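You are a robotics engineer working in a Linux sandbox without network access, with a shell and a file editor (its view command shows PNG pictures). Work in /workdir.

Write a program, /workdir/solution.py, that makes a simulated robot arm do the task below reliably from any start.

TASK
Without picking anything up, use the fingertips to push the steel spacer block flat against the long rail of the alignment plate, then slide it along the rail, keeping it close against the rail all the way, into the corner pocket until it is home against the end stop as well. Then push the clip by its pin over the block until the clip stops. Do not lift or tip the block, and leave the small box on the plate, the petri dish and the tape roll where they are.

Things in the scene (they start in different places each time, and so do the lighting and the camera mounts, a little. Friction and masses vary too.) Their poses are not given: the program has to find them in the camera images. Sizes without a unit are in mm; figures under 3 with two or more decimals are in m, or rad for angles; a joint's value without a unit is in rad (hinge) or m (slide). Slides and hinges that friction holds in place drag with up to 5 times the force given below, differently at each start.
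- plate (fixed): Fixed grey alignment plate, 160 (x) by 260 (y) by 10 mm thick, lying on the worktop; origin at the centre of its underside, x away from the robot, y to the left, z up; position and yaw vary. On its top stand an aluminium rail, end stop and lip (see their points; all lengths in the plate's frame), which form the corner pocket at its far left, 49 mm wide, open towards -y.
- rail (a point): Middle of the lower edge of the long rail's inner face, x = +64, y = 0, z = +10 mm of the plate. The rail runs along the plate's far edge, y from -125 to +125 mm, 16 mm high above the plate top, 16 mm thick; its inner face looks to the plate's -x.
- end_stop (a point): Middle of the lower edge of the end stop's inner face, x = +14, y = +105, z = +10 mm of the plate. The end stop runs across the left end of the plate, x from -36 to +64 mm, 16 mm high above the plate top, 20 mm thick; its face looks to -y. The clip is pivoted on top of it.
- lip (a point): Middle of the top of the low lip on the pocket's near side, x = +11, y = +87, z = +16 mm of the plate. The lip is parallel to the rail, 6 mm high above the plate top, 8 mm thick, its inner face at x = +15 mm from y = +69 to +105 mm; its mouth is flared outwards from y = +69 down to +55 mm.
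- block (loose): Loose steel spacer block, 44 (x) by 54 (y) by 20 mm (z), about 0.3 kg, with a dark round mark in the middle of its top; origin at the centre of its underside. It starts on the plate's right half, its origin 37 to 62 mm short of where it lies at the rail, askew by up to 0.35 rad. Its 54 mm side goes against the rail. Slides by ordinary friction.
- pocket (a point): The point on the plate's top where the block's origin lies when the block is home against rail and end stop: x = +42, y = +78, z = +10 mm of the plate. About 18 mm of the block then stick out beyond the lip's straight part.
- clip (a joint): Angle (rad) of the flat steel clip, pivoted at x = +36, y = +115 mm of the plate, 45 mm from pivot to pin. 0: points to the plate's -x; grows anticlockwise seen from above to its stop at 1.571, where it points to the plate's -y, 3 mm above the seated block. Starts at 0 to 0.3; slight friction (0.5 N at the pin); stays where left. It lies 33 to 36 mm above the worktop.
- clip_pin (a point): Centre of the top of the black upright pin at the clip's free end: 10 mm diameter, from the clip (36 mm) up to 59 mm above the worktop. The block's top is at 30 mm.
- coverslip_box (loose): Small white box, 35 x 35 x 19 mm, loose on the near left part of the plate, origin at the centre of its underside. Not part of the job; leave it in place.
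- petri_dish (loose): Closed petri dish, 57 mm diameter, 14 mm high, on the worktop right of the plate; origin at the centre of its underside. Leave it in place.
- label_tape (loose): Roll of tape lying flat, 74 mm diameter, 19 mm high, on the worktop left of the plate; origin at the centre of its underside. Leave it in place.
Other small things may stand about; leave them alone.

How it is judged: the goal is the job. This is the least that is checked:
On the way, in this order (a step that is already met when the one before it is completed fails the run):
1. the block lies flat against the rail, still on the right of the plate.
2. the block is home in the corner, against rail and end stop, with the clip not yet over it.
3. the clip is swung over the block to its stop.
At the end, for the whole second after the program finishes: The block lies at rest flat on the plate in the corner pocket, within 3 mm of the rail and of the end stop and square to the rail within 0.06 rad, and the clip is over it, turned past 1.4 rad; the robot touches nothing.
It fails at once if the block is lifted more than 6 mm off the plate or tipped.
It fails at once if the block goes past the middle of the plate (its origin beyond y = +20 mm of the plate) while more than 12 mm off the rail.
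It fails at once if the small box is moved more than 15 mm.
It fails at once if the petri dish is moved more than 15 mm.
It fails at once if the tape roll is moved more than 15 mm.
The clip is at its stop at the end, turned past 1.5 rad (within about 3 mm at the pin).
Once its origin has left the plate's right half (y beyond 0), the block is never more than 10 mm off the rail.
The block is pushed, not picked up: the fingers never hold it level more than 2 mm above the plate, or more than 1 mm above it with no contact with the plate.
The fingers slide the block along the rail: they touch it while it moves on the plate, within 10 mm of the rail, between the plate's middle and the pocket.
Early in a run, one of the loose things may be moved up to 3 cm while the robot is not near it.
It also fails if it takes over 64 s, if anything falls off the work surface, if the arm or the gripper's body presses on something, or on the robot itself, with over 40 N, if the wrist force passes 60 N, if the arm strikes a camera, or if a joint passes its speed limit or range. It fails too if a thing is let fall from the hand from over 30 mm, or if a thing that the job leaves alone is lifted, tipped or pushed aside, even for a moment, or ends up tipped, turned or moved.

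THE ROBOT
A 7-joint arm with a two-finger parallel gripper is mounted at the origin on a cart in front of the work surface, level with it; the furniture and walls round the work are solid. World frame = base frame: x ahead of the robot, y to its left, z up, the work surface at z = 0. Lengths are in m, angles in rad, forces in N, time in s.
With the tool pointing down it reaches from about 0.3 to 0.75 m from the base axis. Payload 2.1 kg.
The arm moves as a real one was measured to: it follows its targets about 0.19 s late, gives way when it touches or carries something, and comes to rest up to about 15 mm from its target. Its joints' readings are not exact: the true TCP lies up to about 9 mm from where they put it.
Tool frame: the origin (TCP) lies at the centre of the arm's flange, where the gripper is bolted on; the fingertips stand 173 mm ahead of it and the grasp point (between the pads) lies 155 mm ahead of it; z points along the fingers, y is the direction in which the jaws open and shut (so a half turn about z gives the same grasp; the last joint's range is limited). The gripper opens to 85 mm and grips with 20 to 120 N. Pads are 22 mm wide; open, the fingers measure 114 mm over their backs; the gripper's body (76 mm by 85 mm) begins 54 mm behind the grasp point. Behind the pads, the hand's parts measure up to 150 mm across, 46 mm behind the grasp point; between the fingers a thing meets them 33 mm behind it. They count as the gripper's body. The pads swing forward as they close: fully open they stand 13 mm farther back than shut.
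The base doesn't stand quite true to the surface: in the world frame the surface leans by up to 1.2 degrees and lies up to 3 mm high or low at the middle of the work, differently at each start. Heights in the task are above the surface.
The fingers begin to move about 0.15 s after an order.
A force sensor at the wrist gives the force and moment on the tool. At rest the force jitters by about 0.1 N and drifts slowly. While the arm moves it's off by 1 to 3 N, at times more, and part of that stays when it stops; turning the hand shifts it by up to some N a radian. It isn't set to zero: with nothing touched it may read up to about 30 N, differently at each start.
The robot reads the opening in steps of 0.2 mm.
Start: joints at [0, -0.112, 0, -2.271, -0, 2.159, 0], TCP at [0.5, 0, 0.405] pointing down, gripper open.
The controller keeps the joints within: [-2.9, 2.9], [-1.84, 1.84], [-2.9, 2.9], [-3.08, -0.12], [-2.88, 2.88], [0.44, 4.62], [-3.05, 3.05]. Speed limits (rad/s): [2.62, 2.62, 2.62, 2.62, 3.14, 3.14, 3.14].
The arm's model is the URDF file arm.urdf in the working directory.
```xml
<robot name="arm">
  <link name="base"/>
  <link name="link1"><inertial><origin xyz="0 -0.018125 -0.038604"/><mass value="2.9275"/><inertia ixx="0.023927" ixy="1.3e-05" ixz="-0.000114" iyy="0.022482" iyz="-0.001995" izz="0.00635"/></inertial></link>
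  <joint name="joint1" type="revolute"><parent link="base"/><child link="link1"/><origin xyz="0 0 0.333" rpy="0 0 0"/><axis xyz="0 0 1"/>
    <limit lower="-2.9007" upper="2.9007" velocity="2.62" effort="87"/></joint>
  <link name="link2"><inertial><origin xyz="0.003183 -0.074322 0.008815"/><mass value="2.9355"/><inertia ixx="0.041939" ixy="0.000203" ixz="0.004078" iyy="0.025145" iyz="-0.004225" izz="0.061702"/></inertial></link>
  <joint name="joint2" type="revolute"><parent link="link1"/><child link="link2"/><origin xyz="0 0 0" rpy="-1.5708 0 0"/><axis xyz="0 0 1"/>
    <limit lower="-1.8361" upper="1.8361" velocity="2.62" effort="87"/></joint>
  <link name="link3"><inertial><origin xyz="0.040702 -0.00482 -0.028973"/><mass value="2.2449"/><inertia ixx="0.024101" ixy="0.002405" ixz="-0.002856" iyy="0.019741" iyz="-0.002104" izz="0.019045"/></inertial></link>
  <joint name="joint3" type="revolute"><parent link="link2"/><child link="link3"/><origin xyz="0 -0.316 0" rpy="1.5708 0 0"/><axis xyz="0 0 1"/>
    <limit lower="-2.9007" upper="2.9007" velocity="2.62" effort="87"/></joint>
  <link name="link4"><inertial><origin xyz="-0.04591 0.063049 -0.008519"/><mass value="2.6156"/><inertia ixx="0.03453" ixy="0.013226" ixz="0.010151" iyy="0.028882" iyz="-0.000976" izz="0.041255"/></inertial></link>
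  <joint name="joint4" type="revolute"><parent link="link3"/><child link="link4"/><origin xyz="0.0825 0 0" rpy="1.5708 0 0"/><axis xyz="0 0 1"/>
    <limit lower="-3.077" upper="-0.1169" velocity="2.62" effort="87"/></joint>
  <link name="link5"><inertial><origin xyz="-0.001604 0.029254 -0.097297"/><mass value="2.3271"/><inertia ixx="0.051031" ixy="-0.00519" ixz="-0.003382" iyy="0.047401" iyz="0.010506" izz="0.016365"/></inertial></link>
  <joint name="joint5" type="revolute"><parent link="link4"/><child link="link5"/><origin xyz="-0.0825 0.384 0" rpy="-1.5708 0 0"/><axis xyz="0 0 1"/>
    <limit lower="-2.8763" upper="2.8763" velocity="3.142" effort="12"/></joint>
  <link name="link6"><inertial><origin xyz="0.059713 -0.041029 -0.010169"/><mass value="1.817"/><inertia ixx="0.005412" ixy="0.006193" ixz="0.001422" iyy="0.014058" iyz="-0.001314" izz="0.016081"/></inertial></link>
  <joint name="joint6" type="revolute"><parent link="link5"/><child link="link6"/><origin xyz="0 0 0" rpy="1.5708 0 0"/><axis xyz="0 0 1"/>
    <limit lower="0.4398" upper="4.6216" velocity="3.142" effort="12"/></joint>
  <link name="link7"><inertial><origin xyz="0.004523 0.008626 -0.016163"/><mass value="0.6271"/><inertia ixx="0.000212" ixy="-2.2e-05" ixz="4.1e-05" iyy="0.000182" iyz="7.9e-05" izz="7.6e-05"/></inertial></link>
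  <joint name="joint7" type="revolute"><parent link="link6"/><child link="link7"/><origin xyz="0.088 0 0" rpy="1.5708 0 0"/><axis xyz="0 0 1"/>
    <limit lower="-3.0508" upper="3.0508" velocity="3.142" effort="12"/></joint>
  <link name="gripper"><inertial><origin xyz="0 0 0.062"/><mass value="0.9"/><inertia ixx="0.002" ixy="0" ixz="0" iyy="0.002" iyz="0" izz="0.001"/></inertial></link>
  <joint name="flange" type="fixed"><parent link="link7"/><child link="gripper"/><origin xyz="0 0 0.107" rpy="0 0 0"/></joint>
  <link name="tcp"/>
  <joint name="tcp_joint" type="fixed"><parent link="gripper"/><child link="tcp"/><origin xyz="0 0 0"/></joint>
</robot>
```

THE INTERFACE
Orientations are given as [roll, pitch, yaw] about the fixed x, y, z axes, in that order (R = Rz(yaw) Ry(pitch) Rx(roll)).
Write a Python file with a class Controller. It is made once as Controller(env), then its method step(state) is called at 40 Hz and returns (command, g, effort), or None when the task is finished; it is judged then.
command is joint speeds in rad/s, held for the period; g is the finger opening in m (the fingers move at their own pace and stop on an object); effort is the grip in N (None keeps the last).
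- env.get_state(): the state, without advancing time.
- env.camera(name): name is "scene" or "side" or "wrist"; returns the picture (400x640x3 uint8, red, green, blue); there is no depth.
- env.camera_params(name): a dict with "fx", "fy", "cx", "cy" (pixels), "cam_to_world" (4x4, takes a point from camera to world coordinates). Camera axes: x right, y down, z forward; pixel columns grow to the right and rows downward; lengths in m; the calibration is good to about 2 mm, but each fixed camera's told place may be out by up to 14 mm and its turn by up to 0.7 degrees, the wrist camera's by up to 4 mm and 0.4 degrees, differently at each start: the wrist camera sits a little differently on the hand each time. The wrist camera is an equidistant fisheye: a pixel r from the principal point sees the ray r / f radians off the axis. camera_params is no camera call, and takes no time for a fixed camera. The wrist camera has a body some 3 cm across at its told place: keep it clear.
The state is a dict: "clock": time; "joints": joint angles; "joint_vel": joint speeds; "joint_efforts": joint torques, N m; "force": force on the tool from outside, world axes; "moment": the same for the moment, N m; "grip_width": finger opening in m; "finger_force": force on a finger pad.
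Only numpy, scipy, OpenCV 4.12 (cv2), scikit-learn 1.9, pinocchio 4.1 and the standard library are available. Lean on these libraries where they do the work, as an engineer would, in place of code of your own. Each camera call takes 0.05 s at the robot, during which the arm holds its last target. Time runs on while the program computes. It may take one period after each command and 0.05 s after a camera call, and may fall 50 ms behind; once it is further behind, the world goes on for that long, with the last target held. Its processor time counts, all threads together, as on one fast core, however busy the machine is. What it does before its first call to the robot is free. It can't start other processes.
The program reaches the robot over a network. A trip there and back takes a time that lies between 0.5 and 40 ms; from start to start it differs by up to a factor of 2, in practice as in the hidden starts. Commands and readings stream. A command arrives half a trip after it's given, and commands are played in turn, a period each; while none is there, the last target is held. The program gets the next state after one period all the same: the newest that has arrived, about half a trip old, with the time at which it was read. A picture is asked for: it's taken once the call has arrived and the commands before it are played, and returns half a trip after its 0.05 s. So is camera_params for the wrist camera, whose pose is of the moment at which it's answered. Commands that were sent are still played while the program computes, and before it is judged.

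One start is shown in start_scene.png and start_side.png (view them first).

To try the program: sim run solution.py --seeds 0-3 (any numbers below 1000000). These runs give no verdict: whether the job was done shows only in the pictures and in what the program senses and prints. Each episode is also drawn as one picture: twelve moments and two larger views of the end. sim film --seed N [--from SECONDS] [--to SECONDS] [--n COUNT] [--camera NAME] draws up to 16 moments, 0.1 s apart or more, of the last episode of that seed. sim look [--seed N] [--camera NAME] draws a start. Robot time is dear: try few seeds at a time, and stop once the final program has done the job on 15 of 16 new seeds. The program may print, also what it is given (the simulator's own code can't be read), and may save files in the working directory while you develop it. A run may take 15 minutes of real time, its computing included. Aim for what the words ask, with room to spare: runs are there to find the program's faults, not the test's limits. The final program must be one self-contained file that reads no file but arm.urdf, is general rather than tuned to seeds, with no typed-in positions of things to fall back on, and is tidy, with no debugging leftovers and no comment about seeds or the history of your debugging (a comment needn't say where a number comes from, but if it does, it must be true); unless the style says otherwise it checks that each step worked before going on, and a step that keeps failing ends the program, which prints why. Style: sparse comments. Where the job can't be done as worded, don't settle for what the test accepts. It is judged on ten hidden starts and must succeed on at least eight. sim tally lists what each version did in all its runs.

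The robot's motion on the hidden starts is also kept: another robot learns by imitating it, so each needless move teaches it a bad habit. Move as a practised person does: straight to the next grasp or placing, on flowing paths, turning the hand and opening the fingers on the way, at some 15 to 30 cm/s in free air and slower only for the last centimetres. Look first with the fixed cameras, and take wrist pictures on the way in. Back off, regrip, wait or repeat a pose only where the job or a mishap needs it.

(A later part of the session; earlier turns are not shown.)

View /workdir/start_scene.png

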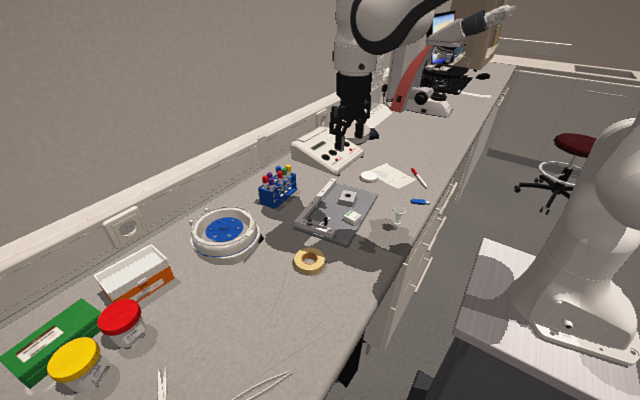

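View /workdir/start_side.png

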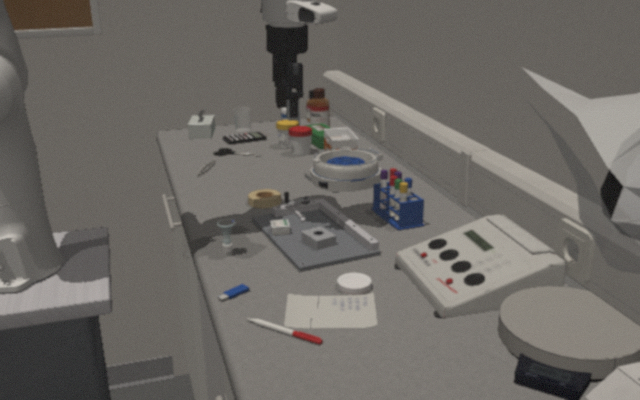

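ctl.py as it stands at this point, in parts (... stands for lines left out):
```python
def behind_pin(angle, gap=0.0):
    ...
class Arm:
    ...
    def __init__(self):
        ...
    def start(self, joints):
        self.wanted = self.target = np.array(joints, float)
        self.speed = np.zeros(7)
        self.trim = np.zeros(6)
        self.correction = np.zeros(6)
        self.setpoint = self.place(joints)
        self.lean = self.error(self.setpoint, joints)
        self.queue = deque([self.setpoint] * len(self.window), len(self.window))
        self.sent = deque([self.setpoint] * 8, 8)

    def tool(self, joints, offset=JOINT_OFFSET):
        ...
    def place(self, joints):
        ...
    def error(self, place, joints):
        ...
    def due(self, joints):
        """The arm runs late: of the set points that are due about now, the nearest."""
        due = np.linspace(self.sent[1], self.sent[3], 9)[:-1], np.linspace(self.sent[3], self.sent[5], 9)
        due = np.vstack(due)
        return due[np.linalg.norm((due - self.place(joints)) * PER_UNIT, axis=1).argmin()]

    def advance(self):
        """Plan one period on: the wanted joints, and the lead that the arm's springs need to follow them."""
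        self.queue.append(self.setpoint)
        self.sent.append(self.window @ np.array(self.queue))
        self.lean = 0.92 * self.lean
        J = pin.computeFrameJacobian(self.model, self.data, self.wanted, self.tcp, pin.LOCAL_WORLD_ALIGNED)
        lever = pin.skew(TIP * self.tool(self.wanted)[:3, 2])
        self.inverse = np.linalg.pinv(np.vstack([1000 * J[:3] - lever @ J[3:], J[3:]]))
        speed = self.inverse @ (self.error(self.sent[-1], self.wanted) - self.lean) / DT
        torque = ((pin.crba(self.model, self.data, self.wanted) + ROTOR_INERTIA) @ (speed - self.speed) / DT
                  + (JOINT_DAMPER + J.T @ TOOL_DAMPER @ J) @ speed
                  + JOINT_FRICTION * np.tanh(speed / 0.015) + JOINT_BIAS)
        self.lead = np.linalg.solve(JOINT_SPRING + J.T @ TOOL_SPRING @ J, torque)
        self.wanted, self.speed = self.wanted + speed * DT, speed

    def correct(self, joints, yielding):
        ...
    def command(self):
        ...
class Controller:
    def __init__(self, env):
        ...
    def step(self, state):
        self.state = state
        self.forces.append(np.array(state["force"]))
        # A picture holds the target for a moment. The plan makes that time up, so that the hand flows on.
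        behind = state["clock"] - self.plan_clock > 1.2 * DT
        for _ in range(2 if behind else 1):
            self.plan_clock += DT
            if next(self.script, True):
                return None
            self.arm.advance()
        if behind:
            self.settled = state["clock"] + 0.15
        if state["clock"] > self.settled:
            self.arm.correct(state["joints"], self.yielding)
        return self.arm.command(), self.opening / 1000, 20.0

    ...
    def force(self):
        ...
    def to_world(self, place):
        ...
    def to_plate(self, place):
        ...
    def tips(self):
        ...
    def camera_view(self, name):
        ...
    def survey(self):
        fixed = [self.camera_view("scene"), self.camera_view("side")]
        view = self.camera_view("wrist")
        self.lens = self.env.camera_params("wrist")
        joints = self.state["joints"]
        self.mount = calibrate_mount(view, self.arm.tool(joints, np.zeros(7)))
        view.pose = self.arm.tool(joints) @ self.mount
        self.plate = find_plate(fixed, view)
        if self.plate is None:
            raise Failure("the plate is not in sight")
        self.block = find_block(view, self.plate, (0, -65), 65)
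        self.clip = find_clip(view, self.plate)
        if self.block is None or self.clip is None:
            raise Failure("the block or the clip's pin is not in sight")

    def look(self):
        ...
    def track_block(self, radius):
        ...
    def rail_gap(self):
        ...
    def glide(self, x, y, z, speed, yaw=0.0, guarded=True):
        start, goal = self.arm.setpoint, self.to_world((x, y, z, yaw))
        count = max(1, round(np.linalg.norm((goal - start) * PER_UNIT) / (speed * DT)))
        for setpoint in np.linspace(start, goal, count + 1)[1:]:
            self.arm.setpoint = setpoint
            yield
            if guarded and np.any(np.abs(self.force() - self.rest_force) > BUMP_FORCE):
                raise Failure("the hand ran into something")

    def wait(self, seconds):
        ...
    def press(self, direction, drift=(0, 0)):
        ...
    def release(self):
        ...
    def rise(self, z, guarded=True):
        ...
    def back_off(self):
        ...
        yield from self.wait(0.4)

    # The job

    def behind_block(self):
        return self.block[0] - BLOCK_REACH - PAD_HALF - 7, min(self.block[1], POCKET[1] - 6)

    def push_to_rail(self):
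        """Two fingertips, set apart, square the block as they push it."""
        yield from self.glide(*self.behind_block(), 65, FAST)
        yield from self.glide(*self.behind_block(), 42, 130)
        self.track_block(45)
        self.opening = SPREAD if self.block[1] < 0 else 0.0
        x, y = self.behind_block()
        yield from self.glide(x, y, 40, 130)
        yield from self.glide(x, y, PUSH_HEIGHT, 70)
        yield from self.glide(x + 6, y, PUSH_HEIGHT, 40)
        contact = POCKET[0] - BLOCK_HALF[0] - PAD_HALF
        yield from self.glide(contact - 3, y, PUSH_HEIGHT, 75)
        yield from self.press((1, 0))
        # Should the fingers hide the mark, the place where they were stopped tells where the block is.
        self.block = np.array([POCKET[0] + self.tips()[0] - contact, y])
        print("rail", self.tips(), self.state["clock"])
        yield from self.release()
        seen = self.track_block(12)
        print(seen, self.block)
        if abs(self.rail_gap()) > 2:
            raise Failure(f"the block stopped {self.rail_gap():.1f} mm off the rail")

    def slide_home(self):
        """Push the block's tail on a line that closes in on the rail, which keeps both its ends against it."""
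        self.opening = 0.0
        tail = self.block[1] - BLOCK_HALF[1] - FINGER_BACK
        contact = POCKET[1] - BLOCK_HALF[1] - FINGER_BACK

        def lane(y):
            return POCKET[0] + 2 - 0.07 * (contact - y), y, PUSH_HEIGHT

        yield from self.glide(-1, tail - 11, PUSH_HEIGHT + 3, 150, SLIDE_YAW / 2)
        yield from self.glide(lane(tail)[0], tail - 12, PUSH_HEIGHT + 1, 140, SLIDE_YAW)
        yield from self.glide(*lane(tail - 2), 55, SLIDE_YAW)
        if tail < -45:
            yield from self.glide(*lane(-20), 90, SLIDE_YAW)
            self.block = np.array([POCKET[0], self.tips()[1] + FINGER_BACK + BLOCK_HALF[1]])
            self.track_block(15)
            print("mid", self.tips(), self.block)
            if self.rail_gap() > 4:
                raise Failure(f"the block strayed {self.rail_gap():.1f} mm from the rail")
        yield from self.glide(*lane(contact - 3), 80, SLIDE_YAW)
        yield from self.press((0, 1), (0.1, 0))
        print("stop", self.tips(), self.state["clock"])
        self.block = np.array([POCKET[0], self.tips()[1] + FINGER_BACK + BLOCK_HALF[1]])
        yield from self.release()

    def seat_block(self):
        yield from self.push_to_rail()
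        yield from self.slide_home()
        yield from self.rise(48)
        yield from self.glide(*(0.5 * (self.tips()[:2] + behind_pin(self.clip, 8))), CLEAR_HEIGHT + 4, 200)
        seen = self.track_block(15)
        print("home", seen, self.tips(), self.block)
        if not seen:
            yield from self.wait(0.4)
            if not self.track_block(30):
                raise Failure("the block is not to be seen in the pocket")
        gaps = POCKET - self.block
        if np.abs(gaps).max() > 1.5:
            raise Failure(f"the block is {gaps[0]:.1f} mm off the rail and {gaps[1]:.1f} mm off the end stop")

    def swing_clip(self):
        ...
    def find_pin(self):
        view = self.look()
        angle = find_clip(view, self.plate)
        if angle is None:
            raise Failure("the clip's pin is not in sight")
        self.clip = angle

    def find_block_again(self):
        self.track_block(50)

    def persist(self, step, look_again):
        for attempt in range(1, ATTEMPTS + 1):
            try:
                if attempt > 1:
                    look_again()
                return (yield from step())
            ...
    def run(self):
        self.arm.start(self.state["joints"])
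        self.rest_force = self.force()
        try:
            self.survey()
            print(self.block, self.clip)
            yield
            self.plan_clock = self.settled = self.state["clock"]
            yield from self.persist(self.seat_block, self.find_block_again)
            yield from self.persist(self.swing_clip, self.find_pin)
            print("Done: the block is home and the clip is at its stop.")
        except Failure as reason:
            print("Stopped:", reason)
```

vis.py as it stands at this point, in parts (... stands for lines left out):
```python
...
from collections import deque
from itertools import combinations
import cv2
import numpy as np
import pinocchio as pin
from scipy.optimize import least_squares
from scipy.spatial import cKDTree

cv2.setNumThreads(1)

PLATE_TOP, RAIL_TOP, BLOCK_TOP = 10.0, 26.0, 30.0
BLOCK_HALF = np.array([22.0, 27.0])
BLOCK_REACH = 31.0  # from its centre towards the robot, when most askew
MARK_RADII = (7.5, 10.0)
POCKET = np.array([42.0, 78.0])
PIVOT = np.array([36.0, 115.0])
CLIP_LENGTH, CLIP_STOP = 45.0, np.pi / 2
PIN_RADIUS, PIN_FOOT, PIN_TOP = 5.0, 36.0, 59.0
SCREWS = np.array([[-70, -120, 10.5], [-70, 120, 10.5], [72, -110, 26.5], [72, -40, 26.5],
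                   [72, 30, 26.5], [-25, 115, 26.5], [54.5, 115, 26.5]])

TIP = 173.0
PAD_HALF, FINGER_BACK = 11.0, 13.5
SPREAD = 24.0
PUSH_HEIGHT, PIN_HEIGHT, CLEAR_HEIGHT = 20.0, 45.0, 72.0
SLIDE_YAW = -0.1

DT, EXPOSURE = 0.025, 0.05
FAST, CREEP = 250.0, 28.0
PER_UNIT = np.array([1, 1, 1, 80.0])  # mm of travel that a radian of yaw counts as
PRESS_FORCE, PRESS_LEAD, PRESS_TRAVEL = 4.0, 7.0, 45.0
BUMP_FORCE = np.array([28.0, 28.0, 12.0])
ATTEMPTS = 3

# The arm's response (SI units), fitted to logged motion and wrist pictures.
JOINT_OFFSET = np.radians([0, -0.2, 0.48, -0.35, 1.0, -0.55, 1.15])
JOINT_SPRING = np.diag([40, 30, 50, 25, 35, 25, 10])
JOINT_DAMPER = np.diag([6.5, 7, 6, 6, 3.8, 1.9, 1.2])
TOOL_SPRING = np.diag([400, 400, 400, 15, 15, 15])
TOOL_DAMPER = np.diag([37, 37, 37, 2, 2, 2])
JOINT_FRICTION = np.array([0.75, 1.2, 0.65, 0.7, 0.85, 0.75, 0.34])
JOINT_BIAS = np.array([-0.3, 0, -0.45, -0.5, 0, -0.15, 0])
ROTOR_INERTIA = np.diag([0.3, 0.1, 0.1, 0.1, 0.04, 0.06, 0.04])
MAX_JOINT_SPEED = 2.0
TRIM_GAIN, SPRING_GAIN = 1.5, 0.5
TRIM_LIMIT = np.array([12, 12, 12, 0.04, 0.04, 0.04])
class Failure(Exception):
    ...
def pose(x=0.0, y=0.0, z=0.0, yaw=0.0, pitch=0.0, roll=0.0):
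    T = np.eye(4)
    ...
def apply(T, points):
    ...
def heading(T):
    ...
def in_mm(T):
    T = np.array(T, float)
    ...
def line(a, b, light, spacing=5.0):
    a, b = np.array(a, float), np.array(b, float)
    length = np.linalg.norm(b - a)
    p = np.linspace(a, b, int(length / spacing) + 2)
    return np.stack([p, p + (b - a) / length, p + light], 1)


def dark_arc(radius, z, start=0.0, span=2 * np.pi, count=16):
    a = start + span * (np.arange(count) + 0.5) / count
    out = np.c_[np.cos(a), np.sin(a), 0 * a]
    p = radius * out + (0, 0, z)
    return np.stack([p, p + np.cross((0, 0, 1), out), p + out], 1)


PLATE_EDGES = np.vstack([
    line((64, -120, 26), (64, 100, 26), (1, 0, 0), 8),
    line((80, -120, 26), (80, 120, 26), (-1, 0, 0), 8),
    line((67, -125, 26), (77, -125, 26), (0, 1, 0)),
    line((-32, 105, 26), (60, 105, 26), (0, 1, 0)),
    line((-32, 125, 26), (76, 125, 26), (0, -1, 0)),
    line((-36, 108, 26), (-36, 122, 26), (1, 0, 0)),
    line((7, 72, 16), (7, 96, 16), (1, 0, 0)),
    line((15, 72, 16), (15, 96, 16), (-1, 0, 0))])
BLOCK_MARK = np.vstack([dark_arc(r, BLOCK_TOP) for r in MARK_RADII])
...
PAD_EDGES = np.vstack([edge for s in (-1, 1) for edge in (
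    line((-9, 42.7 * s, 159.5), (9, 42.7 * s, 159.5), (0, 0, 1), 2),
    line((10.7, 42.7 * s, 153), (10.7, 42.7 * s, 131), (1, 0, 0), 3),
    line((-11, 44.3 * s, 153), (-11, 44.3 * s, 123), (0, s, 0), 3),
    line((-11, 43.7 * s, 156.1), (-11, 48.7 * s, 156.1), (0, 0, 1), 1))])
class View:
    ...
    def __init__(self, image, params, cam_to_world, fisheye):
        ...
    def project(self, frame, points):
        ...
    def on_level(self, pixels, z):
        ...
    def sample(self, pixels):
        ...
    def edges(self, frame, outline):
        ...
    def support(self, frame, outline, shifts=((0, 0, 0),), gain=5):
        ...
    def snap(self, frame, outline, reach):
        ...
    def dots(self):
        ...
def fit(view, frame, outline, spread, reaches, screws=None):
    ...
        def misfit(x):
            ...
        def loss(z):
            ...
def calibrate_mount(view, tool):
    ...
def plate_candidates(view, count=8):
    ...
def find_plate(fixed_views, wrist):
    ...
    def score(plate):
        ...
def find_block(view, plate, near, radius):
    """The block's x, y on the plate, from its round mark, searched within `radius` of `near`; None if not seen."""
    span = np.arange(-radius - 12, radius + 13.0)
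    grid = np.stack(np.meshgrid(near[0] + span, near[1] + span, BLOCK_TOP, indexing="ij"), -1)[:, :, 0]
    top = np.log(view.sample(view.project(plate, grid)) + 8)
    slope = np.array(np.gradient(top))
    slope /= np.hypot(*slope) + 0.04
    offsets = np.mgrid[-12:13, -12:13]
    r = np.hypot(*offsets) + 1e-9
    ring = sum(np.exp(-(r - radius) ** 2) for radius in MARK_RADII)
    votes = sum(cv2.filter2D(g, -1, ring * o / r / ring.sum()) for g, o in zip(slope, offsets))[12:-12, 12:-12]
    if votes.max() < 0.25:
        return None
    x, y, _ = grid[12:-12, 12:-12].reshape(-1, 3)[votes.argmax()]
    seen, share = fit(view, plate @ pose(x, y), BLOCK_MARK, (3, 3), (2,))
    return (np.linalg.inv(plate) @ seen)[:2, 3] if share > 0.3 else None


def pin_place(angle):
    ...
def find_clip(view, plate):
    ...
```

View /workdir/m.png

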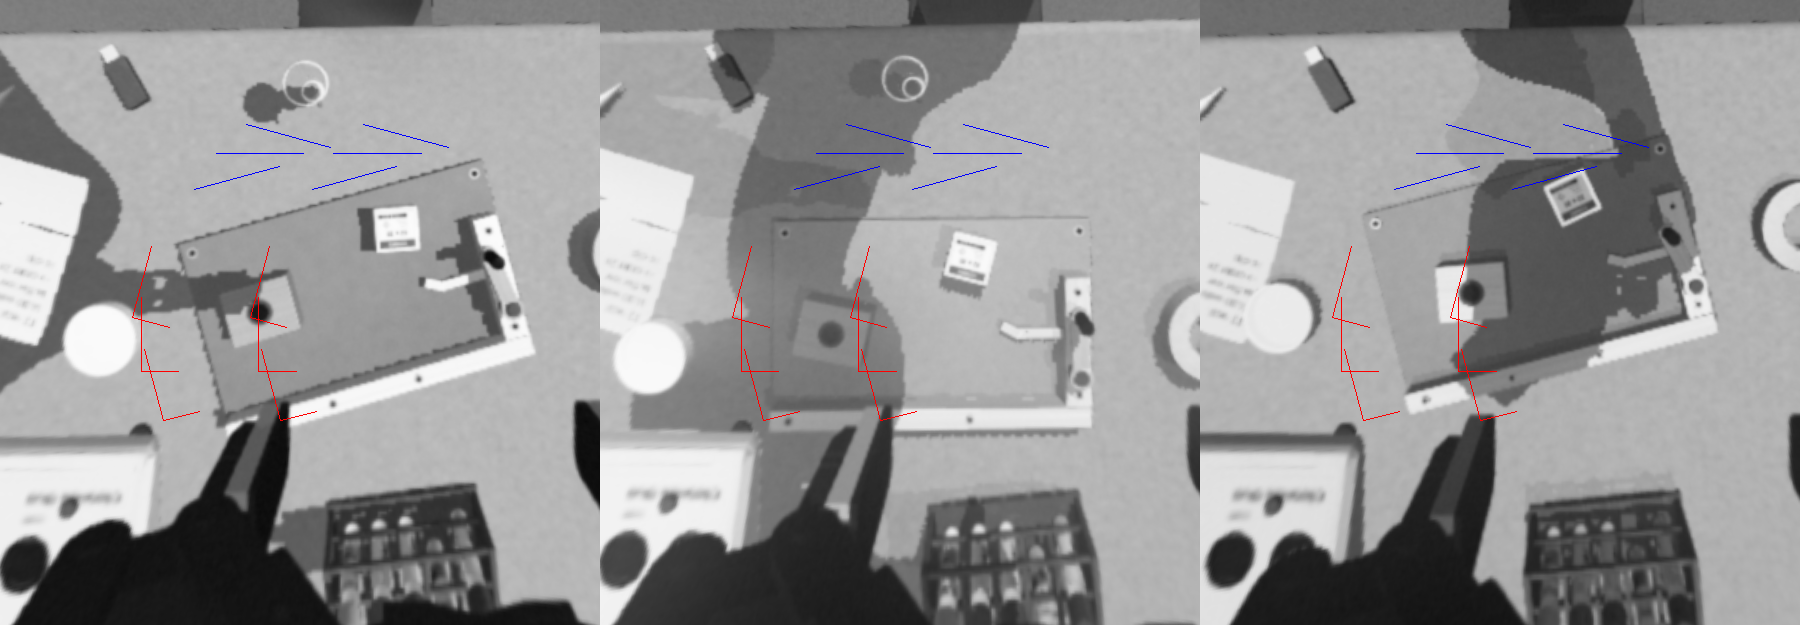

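```bash
cd /workdir; python3 - <<'E'
import re
s=open('vis.py').read()+open('ctl.py').read()
def rep(a,b):
    global s
    assert s.count(a)==1,(a,s.count(a))
    s=s.replace(a,b)
s=re.sub(r'\n +print\((?!f"\{step|"Done|"Stopped).*','',s)
rep("        seen = self.track_block(12)\n","        if not self.track_block(16):\n            self.block[1] -= SIDE_SLIP\n")
rep("ATTEMPTS = 3","SIDE_SLIP = 9.0  # how far an askew block may move sideways as it is squared\nATTEMPTS = 3")
rep("BUMP_FORCE = np.array([28.0, 28.0, 12.0])","BUMP_FORCE, FORCE_PER_TURN = 12.0, 10.0")
rep('''            if guarded and np.any(np.abs(self.force() - self.rest_force) > BUMP_FORCE):
''','''            limit = BUMP_FORCE + FORCE_PER_TURN * abs(setpoint[3] - self.rest_yaw)
            if guarded and np.linalg.norm(self.force() - self.rest_force) > limit:
''')
rep("        self.rest_force = self.force()\n","        self.rest_force, self.rest_yaw = self.force(), self.arm.setpoint[3]\n")
rep('''        return self.block[0] - BLOCK_REACH - PAD_HALF - 7, min''','''        reach = min(BLOCK_REACH, BLOCK_HALF[0] + self.rail_gap())
        return self.block[0] - reach - PAD_HALF - 7, min''')
rep('''        self.lean = self.error(self.setpoint, joints)
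''','''        self.start_lean = self.error(self.setpoint, joints)
        self.age = 0.0
''')
rep('''        self.lean = 0.92 * self.lean
''','''        self.age += DT
        eased_in = np.sin(np.pi / 2 * min(self.age / 0.6, 1)) ** 2
        self.lean = (1 - eased_in) * self.start_lean
''')
rep("+ JOINT_BIAS)","+ eased_in * JOINT_BIAS)")
rep('''        due = np.linspace(self.sent[1], self.sent[3], 9)[:-1], np.linspace(self.sent[3], self.sent[5], 9)
        due = np.vstack(due)
''','''        due = np.vstack([np.linspace(self.sent[k], self.sent[k + 2], 9) for k in (1, 3)])
''')
rep('''            if next(self.script, True):
                return None
''','''            try:
                next(self.script)
            except StopIteration:
                return None
''')
rep('''        seen = self.track_block(15)
        if not seen:
''','''        if not self.track_block(15):
''')
rep("(0, -65), 65)","*RIGHT_HALF)")
rep("POCKET = np","RIGHT_HALF = (0.0, -65.0), 65.0  # centre and half width of the first search for the block\nPOCKET = np")
rep("def dark_arc","def dark_arc")
rep("SCREWS = np","# Screw heads on the plate, rail and end stop, measured in pictures.\nSCREWS = np")
rep("# The arm's response (SI units), fitted to logged motion and wrist pictures.","# The arm's reading errors and response (SI units), estimated from wrist pictures and logged motion.")
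rep('''            self.survey()
            yield
''','''            self.survey()
            yield
''')
rep('''    def find_block_again(self):
        self.track_block(50)

''','')
rep("self.find_block_again)","lambda: self.track_block(50))")
rep('''        self.block = np.array([POCKET[0], self.tips()[1] + FINGER_BACK + BLOCK_HALF[1]])
        yield from self.release()''','''        self.block = self.ahead_of_fingers()
        yield from self.release()''')
rep("np.array([POCKET[0], self.tips()[1] + FINGER_BACK + BLOCK_HALF[1]])","self.ahead_of_fingers()")
rep("    def push_to_rail(self):","    def ahead_of_fingers(self):\n        return np.array([POCKET[0], self.tips()[1] + FINGER_BACK + BLOCK_HALF[1]])\n\n    def push_to_rail(self):")
rep("        yield from self.glide(*(0.5 * (self.tips()[:2] + behind_pin(self.clip, 8))), CLEAR_HEIGHT + 4, 200)","        halfway = (self.tips()[:2] + behind_pin(self.clip, 8)) / 2\n        yield from self.glide(*halfway, CLEAR_HEIGHT + 4, 200)")
rep("        yield from self.glide(-1, tail","        yield from self.glide(self.tips()[0] - 10, tail") if 0 else None
rep("yield from self.glide(-1, tail - 11,","beside = POCKET[0] - BLOCK_HALF[0] - PAD_HALF - 10\n        yield from self.glide(beside, tail - 11,")
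rep("sum(np.exp(-(r - radius) ** 2) for radius in MARK_RADII)","sum(np.exp(-(r - edge) ** 2) for edge in MARK_RADII)")
open('solution.py','w').write(s)
E
cat solution.py
cat > go.sh <<'E'
#!/bin/bash
cat solution.py dbg.py ${2:-/dev/null} > dev.py; echo "TOUCH=0" >> dev.py
sim run dev.py --seeds $1 | tee out.txt
awk '/^seed [0-9]+:/{s=$2; sub(":","",s)} /LOG/{system("mv data/r"$2".pkl data/run"s".pkl")}' out.txt
E
cat > fault1.py <<'E'
# block left off the rail in the pocket; clip left short
_D=Controller
class Controller(_D):
    n=0;c=0
    def press(s,d,drift=(0,0)):
        if d==(0,1) and s.n==0:
            s.n=1;drift=(-.5,0)
            x,y,z,a=s.to_plate(s.arm.setpoint);yield from s.glide(x-5,y+2,z,30,a)
        if d==(1,0) and s.tips()[2]>35 and s.c==0:
            s.c=1;x,y,z,a=s.to_plate(s.arm.setpoint);s.arm.setpoint=s.to_world((x-9,y,z,a));s.yielding=s.plate[:3,0];return
        yield from super().press(d,drift)
    def track_block(s,r):
        k=super().track_block(r);print(round(s.state['clock'],1),k,s.block);return k
E
cat > fault2.py <<'E'
# first descent lands on the block
_D=Controller
class Controller(_D):
    n=0
    def track_block(s,r):
        k=super().track_block(r);print(round(s.state['clock'],1),k,s.block)
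        if s.n==0: s.n=1;s.block=s.block+(28,0)
        return k
E
./go.sh 20 fault1.py; ./go.sh 21 fault2.py
```

```text
"""Push the spacer block to the rail, slide it into the pocket, swing the clip over it.

Lengths are in mm. Places are in the plate's frame unless they are called world.
"""
from collections import deque
from itertools import combinations

import cv2
import numpy as np
import pinocchio as pin
from scipy.optimize import least_squares
from scipy.spatial import cKDTree

cv2.setNumThreads(1)

PLATE_TOP, RAIL_TOP, BLOCK_TOP = 10.0, 26.0, 30.0
BLOCK_HALF = np.array([22.0, 27.0])
BLOCK_REACH = 31.0  # from its centre towards the robot, when most askew
MARK_RADII = (7.5, 10.0)
RIGHT_HALF = (0.0, -65.0), 65.0  # centre and half width of the first search for the block
POCKET = np.array([42.0, 78.0])
PIVOT = np.array([36.0, 115.0])
CLIP_LENGTH, CLIP_STOP = 45.0, np.pi / 2
PIN_RADIUS, PIN_FOOT, PIN_TOP = 5.0, 36.0, 59.0
# Screw heads on the plate, rail and end stop, measured in pictures.
SCREWS = np.array([[-70, -120, 10.5], [-70, 120, 10.5], [72, -110, 26.5], [72, -40, 26.5],
                   [72, 30, 26.5], [-25, 115, 26.5], [54.5, 115, 26.5]])

TIP = 173.0
PAD_HALF, FINGER_BACK = 11.0, 13.5
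SPREAD = 24.0
PUSH_HEIGHT, PIN_HEIGHT, CLEAR_HEIGHT = 20.0, 45.0, 72.0
SLIDE_YAW = -0.1

DT, EXPOSURE = 0.025, 0.05
FAST, CREEP = 250.0, 28.0
PER_UNIT = np.array([1, 1, 1, 80.0])  # mm of travel that a radian of yaw counts as
PRESS_FORCE, PRESS_LEAD, PRESS_TRAVEL = 4.0, 7.0, 45.0
BUMP_FORCE, FORCE_PER_TURN = 12.0, 10.0
SIDE_SLIP = 9.0  # how far an askew block may move sideways as it is squared
ATTEMPTS = 3

# The arm's reading errors and response (SI units), estimated from wrist pictures and logged motion.
JOINT_OFFSET = np.radians([0, -0.2, 0.48, -0.35, 1.0, -0.55, 1.15])
JOINT_SPRING = np.diag([40, 30, 50, 25, 35, 25, 10])
JOINT_DAMPER = np.diag([6.5, 7, 6, 6, 3.8, 1.9, 1.2])
TOOL_SPRING = np.diag([400, 400, 400, 15, 15, 15])
TOOL_DAMPER = np.diag([37, 37, 37, 2, 2, 2])
JOINT_FRICTION = np.array([0.75, 1.2, 0.65, 0.7, 0.85, 0.75, 0.34])
JOINT_BIAS = np.array([-0.3, 0, -0.45, -0.5, 0, -0.15, 0])
ROTOR_INERTIA = np.diag([0.3, 0.1, 0.1, 0.1, 0.04, 0.06, 0.04])
MAX_JOINT_SPEED = 2.0
TRIM_GAIN, SPRING_GAIN = 1.5, 0.5
TRIM_LIMIT = np.array([12, 12, 12, 0.04, 0.04, 0.04])


class Failure(Exception):
    """A step did not work."""


def pose(x=0.0, y=0.0, z=0.0, yaw=0.0, pitch=0.0, roll=0.0):
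    T = np.eye(4)
    T[:3, :3] = pin.rpy.rpyToMatrix(roll, pitch, yaw)
    T[:3, 3] = x, y, z
    return T


def apply(T, points):
    return points @ T[:3, :3].T + T[:3, 3]


def heading(T):
    return np.arctan2(T[1, 0], T[0, 0])


def in_mm(T):
    T = np.array(T, float)
    T[:3, 3] *= 1000
    return T


# An outline holds, for each edge sample: its point, a point along the edge, a point on its light side.

def line(a, b, light, spacing=5.0):
    a, b = np.array(a, float), np.array(b, float)
    length = np.linalg.norm(b - a)
    p = np.linspace(a, b, int(length / spacing) + 2)
    return np.stack([p, p + (b - a) / length, p + light], 1)


def dark_arc(radius, z, start=0.0, span=2 * np.pi, count=16):
    a = start + span * (np.arange(count) + 0.5) / count
    out = np.c_[np.cos(a), np.sin(a), 0 * a]
    p = radius * out + (0, 0, z)
    return np.stack([p, p + np.cross((0, 0, 1), out), p + out], 1)


PLATE_EDGES = np.vstack([
    line((64, -120, 26), (64, 100, 26), (1, 0, 0), 8),
    line((80, -120, 26), (80, 120, 26), (-1, 0, 0), 8),
    line((67, -125, 26), (77, -125, 26), (0, 1, 0)),
    line((-32, 105, 26), (60, 105, 26), (0, 1, 0)),
    line((-32, 125, 26), (76, 125, 26), (0, -1, 0)),
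    line((-36, 108, 26), (-36, 122, 26), (1, 0, 0)),
    line((7, 72, 16), (7, 96, 16), (1, 0, 0)),
    line((15, 72, 16), (15, 96, 16), (-1, 0, 0))])
BLOCK_MARK = np.vstack([dark_arc(r, BLOCK_TOP) for r in MARK_RADII])
# The open pads in the tool frame, as the wrist camera shows them; fitted to pictures and touch tests.
PAD_EDGES = np.vstack([edge for s in (-1, 1) for edge in (
    line((-9, 42.7 * s, 159.5), (9, 42.7 * s, 159.5), (0, 0, 1), 2),
    line((10.7, 42.7 * s, 153), (10.7, 42.7 * s, 131), (1, 0, 0), 3),
    line((-11, 44.3 * s, 153), (-11, 44.3 * s, 123), (0, s, 0), 3),
    line((-11, 43.7 * s, 156.1), (-11, 48.7 * s, 156.1), (0, 0, 1), 1))])


class View:
    """A picture together with the camera that took it."""

    def __init__(self, image, params, cam_to_world, fisheye):
        self.grey = cv2.GaussianBlur(cv2.cvtColor(image, cv2.COLOR_RGB2GRAY).astype(np.float32), (0, 0), 0.6)
        self.focal = np.array([params["fx"], params["fy"]])
        self.centre = np.array([params["cx"], params["cy"]])
        self.pose, self.fisheye = cam_to_world, fisheye

    def project(self, frame, points):
        c = apply(np.linalg.inv(self.pose) @ frame, points)
        if self.fisheye:
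            r = np.hypot(c[..., :1], c[..., 1:2]) + 1e-9
            return self.centre + self.focal * c[..., :2] * np.arctan2(r, c[..., 2:]) / r
        return self.centre + self.focal * c[..., :2] / c[..., 2:]

    def on_level(self, pixels, z):
        """World x, y at which the fisheye's pixels see the height z."""
        d = (pixels - self.centre) / self.focal
        r = np.linalg.norm(d, axis=1, keepdims=True) + 1e-9
        ray = np.c_[d * np.sin(r) / r, np.cos(r)] @ self.pose[:3, :3].T
        return self.pose[:2, 3] + ray[:, :2] * (z - self.pose[2, 3]) / ray[:, 2:]

    def sample(self, pixels):
        return cv2.remap(self.grey, pixels.astype(np.float32), None, cv2.INTER_LINEAR,
                         borderMode=cv2.BORDER_REPLICATE)

    def edges(self, frame, outline):
        """Pixels of an outline's samples, and their normals towards the light side."""
        p, along, light = self.project(frame, outline).transpose(1, 0, 2)
        n = (along - p)[:, ::-1] * (1, -1)
        n *= np.sign(np.sum(n * (light - p), 1, keepdims=True))
        return p, n / (np.linalg.norm(n, axis=1, keepdims=True) + 1e-9)

    def support(self, frame, outline, shifts=((0, 0, 0),), gain=5):
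        """How well the picture shows an outline (up to 1) at each of the shifts."""
        _, n = self.edges(frame, outline)
        p = self.project(frame, outline[:, 0] + np.array(shifts)[:, None])
        return np.tanh(gain * np.log((self.sample(p + n) + 8) / (self.sample(p - n) + 8))).mean(1)

    def snap(self, frame, outline, reach):
        """Model points that have an edge within `reach` pixels, with its pixel and normal."""
        p, n = self.edges(frame, outline)
        s = np.arange(-reach - 1, reach + 1.1, 0.5)
        profile = self.sample(p[:, None] + s[:, None] * n[:, None])
        rise = profile[:, 2:] - profile[:, :-2]
        left, mid, right = rise[:, :-2], rise[:, 1:-1], rise[:, 2:]
        s = s[2:-2]
        contrast = mid / (profile[:, 2:-2] + 8)
        merit = (mid >= left) * (mid > right) * (contrast > 0.03) * np.tanh(6 * contrast) * np.exp(-(s / reach) ** 2)
        best = np.arange(len(p)), merit.argmax(1)
        found = merit[best] > 0
        offset = s[best[1]] + 0.25 * (right - left)[best] / np.maximum((2 * mid - left - right)[best], 1e-6)
        return outline[found, 0], (p + offset[:, None] * n)[found], n[found]

    def dots(self):
        """Centres of small dark spots, the clearest first."""
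        log = np.log(self.grey + 8)
        hat = cv2.morphologyEx(log, cv2.MORPH_BLACKHAT, cv2.getStructuringElement(cv2.MORPH_ELLIPSE, (11, 11)))
        g = cv2.GaussianBlur(log, (0, 0), 1.8)
        xx, yy, xy = (cv2.Sobel(g, -1, *order) for order in ((2, 0), (0, 2), (1, 1)))
        bowl = (xx + yy) / 2 - cv2.magnitude((xx - yy) / 2, xy)
        peak = (bowl == cv2.dilate(bowl, np.ones((7, 7)))) & (bowl > 0.03) & (hat > 0.2)
        v, u = np.argwhere(peak[1:-1, 1:-1]).T + 1
        du = (bowl[v, u + 1] - bowl[v, u - 1]) / (2 * bowl[v, u] - bowl[v, u + 1] - bowl[v, u - 1] + 1e-9)
        dv = (bowl[v + 1, u] - bowl[v - 1, u]) / (2 * bowl[v, u] - bowl[v + 1, u] - bowl[v - 1, u] + 1e-9)
        return np.c_[u + du / 2, v + dv / 2][np.argsort(-bowl[v, u])]


def fit(view, frame, outline, spread, reaches, screws=None):
    """Refine a frame on a picture; `spread` is the doubt in its x, y, z, yaw, pitch, roll (leading ones free).

    Returns the frame and the share of the outline that the picture confirms.
    """
    spread = np.array(spread, float)
    x = np.zeros(len(spread))
    dots = cKDTree(view.dots()) if screws is not None else None
    for reach in reaches:
        now = frame @ pose(*x * spread)
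        points, pixels, normals = view.snap(now, outline, reach)
        weights = np.ones(len(points))
        if dots is not None:
            distance, index = dots.query(view.project(now, screws))
            near = distance < 1.5 * reach + 1
            points = np.vstack([points] + 2 * [screws[near]])
            pixels = np.vstack([pixels] + 2 * [dots.data[index[near]]])
            normals = np.vstack([normals, np.repeat(np.eye(2), near.sum(), 0)])
            weights = np.r_[weights, np.full(2 * near.sum(), 8.0)]
        weights = np.r_[weights, np.ones(len(x))]

        def misfit(x):
            return np.sum((view.project(frame @ pose(*x * spread), points) - pixels) * normals, 1)

        def loss(z):
            soft = np.r_[np.full(len(points), (reach / 4) ** 2), np.full(len(x), 1e4)]
            return weights * np.array([soft * np.log1p(z / soft), 1 / (1 + z / soft), 0 * z])

        x = least_squares(lambda x: np.r_[misfit(x), x], x, loss=loss, max_nfev=4).x
    points, pixels, normals = view.snap(frame @ pose(*x * spread), outline, 2)
    return frame @ pose(*x * spread), np.sum(np.abs(misfit(x)) < 0.8) / len(outline)


def calibrate_mount(view, tool):
    """The wrist camera's pose on the hand, corrected by where it sees the open pads."""
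    grid = np.mgrid[-6:6.1:0.75, -6:6.1:0.75, -5:5.1:1.25].reshape(3, -1).T
    shift = grid[view.support(tool, PAD_EDGES, grid, gain=2).argmax()]
    seen, share = fit(view, tool @ pose(*shift), PAD_EDGES, (4, 4, 4, 0.004), (3, 2, 1.5))
    return np.linalg.inv(seen if share > 0.6 else tool) @ view.pose


def plate_candidates(view, count=8):
    """Plate poses that put the most screw heads on dark spots."""
    dots = view.dots()[:250]
    spots = {z: view.on_level(dots, z) @ (1, 1j) for z in set(SCREWS[:, 2])}
    trees = {z: cKDTree(np.c_[s.real, s.imag]) for z, s in spots.items()}
    model = SCREWS[:, :2] @ (1, 1j)
    turns, origins = [], []
    for i, j in combinations(range(len(model)), 2):
        if abs(model[j] - model[i]) > 130:
            a, b = spots[SCREWS[i, 2]], spots[SCREWS[j, 2]]
            turn = (b[None] - a[:, None]) / (model[j] - model[i])
            k, l = np.nonzero((abs(abs(turn) - 1) < 0.05) & (turn.real > 0.6))
            turns.append(turn[k, l])
            origins.append(a[k] - turn[k, l] * model[i])
    turns, origins = np.concatenate(turns), np.concatenate(origins)
    score = np.zeros(len(turns))
    for m, z in zip(model, SCREWS[:, 2]):
        at = origins + turns * m
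        score += np.exp(-(trees[z].query(np.c_[at.real, at.imag])[0] / 3) ** 2)
    found = []
    while len(found) < count and score.max(initial=0) > 2.5:
        k = score.argmax()
        eye, scale = view.pose[:3, 3], abs(turns[k])
        origin = eye + (np.array([origins[k].real, origins[k].imag, 0]) - eye) / scale
        found.append(pose(*origin, np.angle(turns[k])))
        score[(abs(origins - origins[k]) < 8) & (abs(turns - turns[k]) < 0.06)] = 0
    return found


def find_plate(fixed_views, wrist):
    """The candidate that all the cameras bear out best, refined on the wrist picture."""
    slack = np.mgrid[-24:25:3, -24:25:3, 0:1].reshape(3, -1).T

    def score(plate):
        return (np.mean([v.support(plate, PLATE_EDGES, slack).max() for v in fixed_views])
                + wrist.support(plate, PLATE_EDGES, slack / 8).max())

    candidates = plate_candidates(wrist)
    if candidates:
        plate, share = fit(wrist, max(candidates, key=score), PLATE_EDGES,
                           (5, 5, 5, 0.03, 0.015, 0.015), (3, 2, 1.5), SCREWS)
        if share > 0.35:
            return plate
    return None


def find_block(view, plate, near, radius):
    """The block's x, y on the plate, from its round mark, searched within `radius` of `near`; None if not seen."""
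    span = np.arange(-radius - 12, radius + 13.0)
    grid = np.stack(np.meshgrid(near[0] + span, near[1] + span, BLOCK_TOP, indexing="ij"), -1)[:, :, 0]
    top = np.log(view.sample(view.project(plate, grid)) + 8)
    slope = np.array(np.gradient(top))
    slope /= np.hypot(*slope) + 0.04
    offsets = np.mgrid[-12:13, -12:13]
    r = np.hypot(*offsets) + 1e-9
    ring = sum(np.exp(-(r - edge) ** 2) for edge in MARK_RADII)
    votes = sum(cv2.filter2D(g, -1, ring * o / r / ring.sum()) for g, o in zip(slope, offsets))[12:-12, 12:-12]
    if votes.max() < 0.25:
        return None
    x, y, _ = grid[12:-12, 12:-12].reshape(-1, 3)[votes.argmax()]
    seen, share = fit(view, plate @ pose(x, y), BLOCK_MARK, (3, 3), (2,))
    return (np.linalg.inv(plate) @ seen)[:2, 3] if share > 0.3 else None


def pin_place(angle):
    return PIVOT - CLIP_LENGTH * np.array([np.cos(angle), np.sin(angle)])


def find_clip(view, plate):
    """The clip's angle, from the outline of its black pin; None if not seen."""
    eye = (np.linalg.inv(plate) @ view.pose)[:2, 3]
    outline = np.vstack(
        [dark_arc(PIN_RADIUS, PIN_TOP, -np.pi / 2, np.pi, 8), dark_arc(PIN_RADIUS, PIN_FOOT, np.pi / 2, np.pi, 8)]
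        + [line((0, s * PIN_RADIUS, PIN_FOOT), (0, s * PIN_RADIUS, PIN_TOP), (0, s, 0), 4) for s in (-1, 1)])
    angles = np.arange(-0.1, CLIP_STOP + 0.15, 0.015)
    scores = []
    for place in map(pin_place, angles):
        away = place - eye
        scores.append(view.support(plate @ pose(*place, 0, np.arctan2(away[1], away[0])), outline, gain=1)[0])
    return angles[np.argmax(scores)] if max(scores) > 0.3 else None


def behind_pin(angle, gap=0.0):
    return pin_place(angle) - (PIN_RADIUS + FINGER_BACK + gap) * np.array([np.sin(angle), -np.cos(angle)])


class Arm:
    """Makes the fingertips follow a smoothed stream of world set points (x, y, z, yaw), hand pointing down."""

    def __init__(self):
        self.model = pin.buildModelFromUrdf("arm.urdf")
        self.data = self.model.createData()
        self.tcp = self.model.getFrameId("tcp")
        self.window = np.hanning(17)[1:-1] / np.hanning(17).sum()

    def start(self, joints):
        self.wanted = self.target = np.array(joints, float)
        self.speed = np.zeros(7)
        self.trim = np.zeros(6)
        self.correction = np.zeros(6)
        self.setpoint = self.place(joints)
        self.start_lean = self.error(self.setpoint, joints)
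        self.age = 0.0
        self.queue = deque([self.setpoint] * len(self.window), len(self.window))
        self.sent = deque([self.setpoint] * 8, 8)

    def tool(self, joints, offset=JOINT_OFFSET):
        pin.framesForwardKinematics(self.model, self.data, joints + offset)
        return in_mm(self.data.oMf[self.tcp].homogeneous)

    def place(self, joints):
        T = self.tool(joints)
        return np.r_[apply(T, np.array([0, 0, TIP])), heading(T)]

    def error(self, place, joints):
        T = self.tool(joints)
        down = pose(yaw=place[3], roll=np.pi)[:3, :3]
        return np.r_[place[:3] - apply(T, np.array([0, 0, TIP])), pin.log3(down @ T[:3, :3].T)]

    def due(self, joints):
        """The arm runs late: of the set points that are due about now, the nearest."""
        due = np.vstack([np.linspace(self.sent[k], self.sent[k + 2], 9) for k in (1, 3)])
        return due[np.linalg.norm((due - self.place(joints)) * PER_UNIT, axis=1).argmin()]

    def advance(self):
        """Plan one period on: the wanted joints, and the lead that the arm's springs need to follow them."""
        self.queue.append(self.setpoint)
        self.sent.append(self.window @ np.array(self.queue))
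        self.age += DT
        eased_in = np.sin(np.pi / 2 * min(self.age / 0.6, 1)) ** 2
        self.lean = (1 - eased_in) * self.start_lean
        J = pin.computeFrameJacobian(self.model, self.data, self.wanted, self.tcp, pin.LOCAL_WORLD_ALIGNED)
        lever = pin.skew(TIP * self.tool(self.wanted)[:3, 2])
        self.inverse = np.linalg.pinv(np.vstack([1000 * J[:3] - lever @ J[3:], J[3:]]))
        speed = self.inverse @ (self.error(self.sent[-1], self.wanted) - self.lean) / DT
        torque = ((pin.crba(self.model, self.data, self.wanted) + ROTOR_INERTIA) @ (speed - self.speed) / DT
                  + (JOINT_DAMPER + J.T @ TOOL_DAMPER @ J) @ speed
                  + JOINT_FRICTION * np.tanh(speed / 0.015) + eased_in * JOINT_BIAS)
        self.lead = np.linalg.solve(JOINT_SPRING + J.T @ TOOL_SPRING @ J, torque)
        self.wanted, self.speed = self.wanted + speed * DT, speed

    def correct(self, joints, yielding):
        """Feed back the fingertips' error, except along the direction `yielding`."""
        error = self.error(self.due(joints), joints) - self.lean
        if yielding is not None:
            error[:3] -= yielding * (error[:3] @ yielding)
            error[3:] = 0
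        self.trim = np.clip(self.trim + TRIM_GAIN * DT * error, -TRIM_LIMIT, TRIM_LIMIT)
        self.correction += 0.4 * (self.trim + SPRING_GAIN * error - self.correction)

    def command(self):
        step = 0.6 * (self.wanted + self.lead + self.inverse @ self.correction - self.target)
        step /= max(1, np.abs(step).max() / (MAX_JOINT_SPEED * DT))
        self.target = self.target + step
        return step / DT


class Controller:
    def __init__(self, env):
        self.env = env
        self.arm = Arm()
        self.opening = 85.0
        self.yielding = None
        self.plan_clock = self.settled = np.inf
        self.forces = deque(maxlen=4)
        self.script = self.run()

    def step(self, state):
        self.state = state
        self.forces.append(np.array(state["force"]))
        # A picture holds the target for a moment. The plan makes that time up, so that the hand flows on.
        behind = state["clock"] - self.plan_clock > 1.2 * DT
        for _ in range(2 if behind else 1):
            self.plan_clock += DT
            try:
                next(self.script)
            except StopIteration:
                return None
            self.arm.advance()
        if behind:
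            self.settled = state["clock"] + 0.15
        if state["clock"] > self.settled:
            self.arm.correct(state["joints"], self.yielding)
        return self.arm.command(), self.opening / 1000, 20.0

    # Sensing

    def force(self):
        return np.mean(self.forces, 0)

    def to_world(self, place):
        return np.r_[apply(self.plate, np.array(place[:3], float)), place[3] + heading(self.plate)]

    def to_plate(self, place):
        return np.r_[apply(np.linalg.inv(self.plate), place[:3]), place[3] - heading(self.plate)]

    def tips(self):
        return self.to_plate(self.arm.place(self.state["joints"]))

    def camera_view(self, name):
        image, params = self.env.camera(name), self.env.camera_params(name)
        return View(image, params, in_mm(params["cam_to_world"]), name == "wrist")

    def survey(self):
        fixed = [self.camera_view("scene"), self.camera_view("side")]
        view = self.camera_view("wrist")
        self.lens = self.env.camera_params("wrist")
        joints = self.state["joints"]
        self.mount = calibrate_mount(view, self.arm.tool(joints, np.zeros(7)))
        view.pose = self.arm.tool(joints) @ self.mount
        self.plate = find_plate(fixed, view)
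        if self.plate is None:
            raise Failure("the plate is not in sight")
        self.block = find_block(view, self.plate, *RIGHT_HALF)
        self.clip = find_clip(view, self.plate)
        if self.block is None or self.clip is None:
            raise Failure("the block or the clip's pin is not in sight")

    def look(self):
        """Take a wrist picture on the move and register the plate anew."""
        before = self.env.get_state()
        image = self.env.camera("wrist")
        after = self.env.get_state()
        w = 1 - EXPOSURE / max(after["clock"] - before["clock"], EXPOSURE)
        joints = (1 - w) * np.array(before["joints"]) + w * np.array(after["joints"])
        view = View(image, self.lens, self.arm.tool(joints) @ self.mount, True)
        plate, share = fit(view, self.plate, PLATE_EDGES, (3, 3, 3, 0.01, 0.005, 0.005), (8, 4, 1.5), SCREWS)
        if share > 0.25:
            self.plate = plate
        return view

    def track_block(self, radius):
        view = self.look()
        block = find_block(view, self.plate, self.block, radius)
        if block is not None:
            self.block = block
        return block is not None

    def rail_gap(self):
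        return POCKET[0] - self.block[0]

    # Moving

    def glide(self, x, y, z, speed, yaw=0.0, guarded=True):
        start, goal = self.arm.setpoint, self.to_world((x, y, z, yaw))
        count = max(1, round(np.linalg.norm((goal - start) * PER_UNIT) / (speed * DT)))
        for setpoint in np.linspace(start, goal, count + 1)[1:]:
            self.arm.setpoint = setpoint
            yield
            limit = BUMP_FORCE + FORCE_PER_TURN * abs(setpoint[3] - self.rest_yaw)
            if guarded and np.linalg.norm(self.force() - self.rest_force) > limit:
                raise Failure("the hand ran into something")

    def wait(self, seconds):
        for _ in range(round(seconds / DT)):
            yield

    def press(self, direction, drift=(0, 0)):
        """Creep on until the fingers are held back and the force rises."""
        along = self.yielding = self.plate[:3, :2] @ direction
        step = np.r_[self.plate[:3, :2] @ np.add(direction, drift), 0] * CREEP * DT
        least = np.inf
        for _ in range(round(PRESS_TRAVEL / (CREEP * DT))):
            self.arm.setpoint = self.arm.setpoint + step
            yield
            resistance = -self.force() @ along
            least = min(least, resistance)
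            lead = (self.arm.sent[3] - self.arm.place(self.state["joints"]))[:3] @ along
            if resistance - least > PRESS_FORCE and lead > PRESS_LEAD:
                return
        raise Failure("the push met no stop")

    def release(self):
        """Take the load off and step clear, so that leaving drags nothing along."""
        if self.yielding is not None:
            lead = (self.arm.setpoint - self.arm.place(self.state["joints"]))[:3] @ self.yielding
            x, y, z, yaw = self.to_plate(self.arm.setpoint - np.r_[(lead + 5) * self.yielding, 0])
            yield from self.glide(x, y, z, 200, yaw, guarded=False)
            yield from self.wait(0.2)
            self.yielding = None

    def rise(self, z, guarded=True):
        x, y, _, yaw = self.to_plate(self.arm.setpoint)
        yield from self.glide(x, y, z, 180, yaw, guarded)

    def back_off(self):
        """After a mishap: stop pushing, and wait above the plate with a clear view."""
        if self.yielding is None:
            self.arm.setpoint = self.arm.place(self.state["joints"])
            yield from self.wait(0.4)
        yield from self.release()
        yield from self.rise(CLEAR_HEIGHT + 30, guarded=False)
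        yield from self.wait(0.4)

    # The job

    def behind_block(self):
        reach = min(BLOCK_REACH, BLOCK_HALF[0] + self.rail_gap())
        return self.block[0] - reach - PAD_HALF - 7, min(self.block[1], POCKET[1] - 6)

    def ahead_of_fingers(self):
        return np.array([POCKET[0], self.tips()[1] + FINGER_BACK + BLOCK_HALF[1]])

    def push_to_rail(self):
        """Two fingertips, set apart, square the block as they push it."""
        yield from self.glide(*self.behind_block(), 65, FAST)
        yield from self.glide(*self.behind_block(), 42, 130)
        self.track_block(45)
        self.opening = SPREAD if self.block[1] < 0 else 0.0
        x, y = self.behind_block()
        yield from self.glide(x, y, 40, 130)
        yield from self.glide(x, y, PUSH_HEIGHT, 70)
        yield from self.glide(x + 6, y, PUSH_HEIGHT, 40)
        contact = POCKET[0] - BLOCK_HALF[0] - PAD_HALF
        yield from self.glide(contact - 3, y, PUSH_HEIGHT, 75)
        yield from self.press((1, 0))
        # Should the fingers hide the mark, the place where they were stopped tells where the block is.
        self.block = np.array([POCKET[0] + self.tips()[0] - contact, y])
        yield from self.release()
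        if not self.track_block(16):
            self.block[1] -= SIDE_SLIP
        if abs(self.rail_gap()) > 2:
            raise Failure(f"the block stopped {self.rail_gap():.1f} mm off the rail")

    def slide_home(self):
        """Push the block's tail on a line that closes in on the rail, which keeps both its ends against it."""
        self.opening = 0.0
        tail = self.block[1] - BLOCK_HALF[1] - FINGER_BACK
        contact = POCKET[1] - BLOCK_HALF[1] - FINGER_BACK

        def lane(y):
            return POCKET[0] + 2 - 0.07 * (contact - y), y, PUSH_HEIGHT

        beside = POCKET[0] - BLOCK_HALF[0] - PAD_HALF - 10
        yield from self.glide(beside, tail - 11, PUSH_HEIGHT + 3, 150, SLIDE_YAW / 2)
        yield from self.glide(lane(tail)[0], tail - 12, PUSH_HEIGHT + 1, 140, SLIDE_YAW)
        yield from self.glide(*lane(tail - 2), 55, SLIDE_YAW)
        if tail < -45:
            yield from self.glide(*lane(-20), 90, SLIDE_YAW)
            self.block = self.ahead_of_fingers()
            self.track_block(15)
            if self.rail_gap() > 4:
                raise Failure(f"the block strayed {self.rail_gap():.1f} mm from the rail")
        yield from self.glide(*lane(contact - 3), 80, SLIDE_YAW)
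        yield from self.press((0, 1), (0.1, 0))
        self.block = self.ahead_of_fingers()
        yield from self.release()

    def seat_block(self):
        yield from self.push_to_rail()
        yield from self.slide_home()
        yield from self.rise(48)
        halfway = (self.tips()[:2] + behind_pin(self.clip, 8)) / 2
        yield from self.glide(*halfway, CLEAR_HEIGHT + 4, 200)
        if not self.track_block(15):
            yield from self.wait(0.4)
            if not self.track_block(30):
                raise Failure("the block is not to be seen in the pocket")
        gaps = POCKET - self.block
        if np.abs(gaps).max() > 1.5:
            raise Failure(f"the block is {gaps[0]:.1f} mm off the rail and {gaps[1]:.1f} mm off the end stop")

    def swing_clip(self):
        """Push the pin round its arc with the back of a finger, turning the hand with it."""
        first, last = min(self.clip, CLIP_STOP - 0.1), CLIP_STOP - 0.07
        yield from self.glide(*behind_pin(first, 8), CLEAR_HEIGHT, 200, first)
        yield from self.glide(*behind_pin(first, 8), PIN_HEIGHT, 110, first)
        yield from self.glide(*behind_pin(first), PIN_HEIGHT, 45, first)
        for angle in np.linspace(first, last, 9)[1:]:
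            yield from self.glide(*behind_pin(angle), PIN_HEIGHT, 120, angle)
        yield from self.press((1, 0))
        yield from self.release()
        yield from self.rise(CLEAR_HEIGHT + 10)
        yield from self.wait(0.4)
        self.find_pin()
        if self.clip < CLIP_STOP - 0.05:
            raise Failure(f"the clip stands at {self.clip:.2f} rad, short of its stop")

    def find_pin(self):
        view = self.look()
        angle = find_clip(view, self.plate)
        if angle is None:
            raise Failure("the clip's pin is not in sight")
        self.clip = angle

    def persist(self, step, look_again):
        for attempt in range(1, ATTEMPTS + 1):
            try:
                if attempt > 1:
                    look_again()
                return (yield from step())
            except Failure as reason:
                print(f"{step.__name__}, attempt {attempt}: {reason}")
                yield from self.back_off()
        raise Failure(f"{step.__name__} failed {ATTEMPTS} times")

    def run(self):
        self.arm.start(self.state["joints"])
        self.rest_force, self.rest_yaw = self.force(), self.arm.setpoint[3]
        try:
            self.survey()
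            yield
            self.plan_clock = self.settled = self.state["clock"]
            yield from self.persist(self.seat_block, lambda: self.track_block(50))
            yield from self.persist(self.swing_clip, self.find_pin)
            print("Done: the block is home and the clip is at its stop.")
        except Failure as reason:
            print("Stopped:", reason)
seed 20: ran (20.87 s, 0.62 s of it while the program computed)
  peaks (forces smoothed over 0.04 s; joint_speed as a share of its limit): {'wrist_N': 7.14, 'joint_speed': 0.47}
  printed:
    1.6 True [ -9.65 -77.8 ]
    3.8 True [ 42.19 -85.69]
    5.8 True [42.31 -5.18]
    8.0 True [38.76 78.04]
    seat_block, attempt 1: the block is 3.2 mm off the rail and -0.0 mm off the end stop
    9.2 True [38.71 78.04]
    9.5 False [38.71 78.04]
    11.0 False [42.95 72.  ]
    13.6 True [42.52 78.12]
    swing_clip, attempt 1: the clip stands at 1.35 rad, short of its stop
    Done: the block is home and the clip is at its stop.
    LOG 2441654723 [1.1  0.12 0.55]
seed 20 drawn, picture: /workdir/pics/film_17_20.png
1 run
seed 21: ran (15.5 s, 0.4 s of it while the program computed)
  peaks (forces smoothed over 0.04 s; joint_speed as a share of its limit): {'wrist_N': 23.73, 'joint_speed': 0.45}
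  printed:
    1.4 True [ -3.95 -50.6 ]
    4.1 True [ 46.98 -35.5 ]
    seat_block, attempt 1: the block stopped -5.0 mm off the rail
    5.3 True [ 41.3  -44.49]
    5.6 True [ 41.27 -44.48]
    7.1 True [ 42.83 -44.47]
    8.6 True [41.88 -2.38]
    10.8 True [42.28 78.  ]
    Done: the block is home and the clip is at its stop.
    LOG 3400401351 [2.18 0.12 0.37]
seed 21 drawn, picture: /workdir/pics/film_18_21.png
1 run
```

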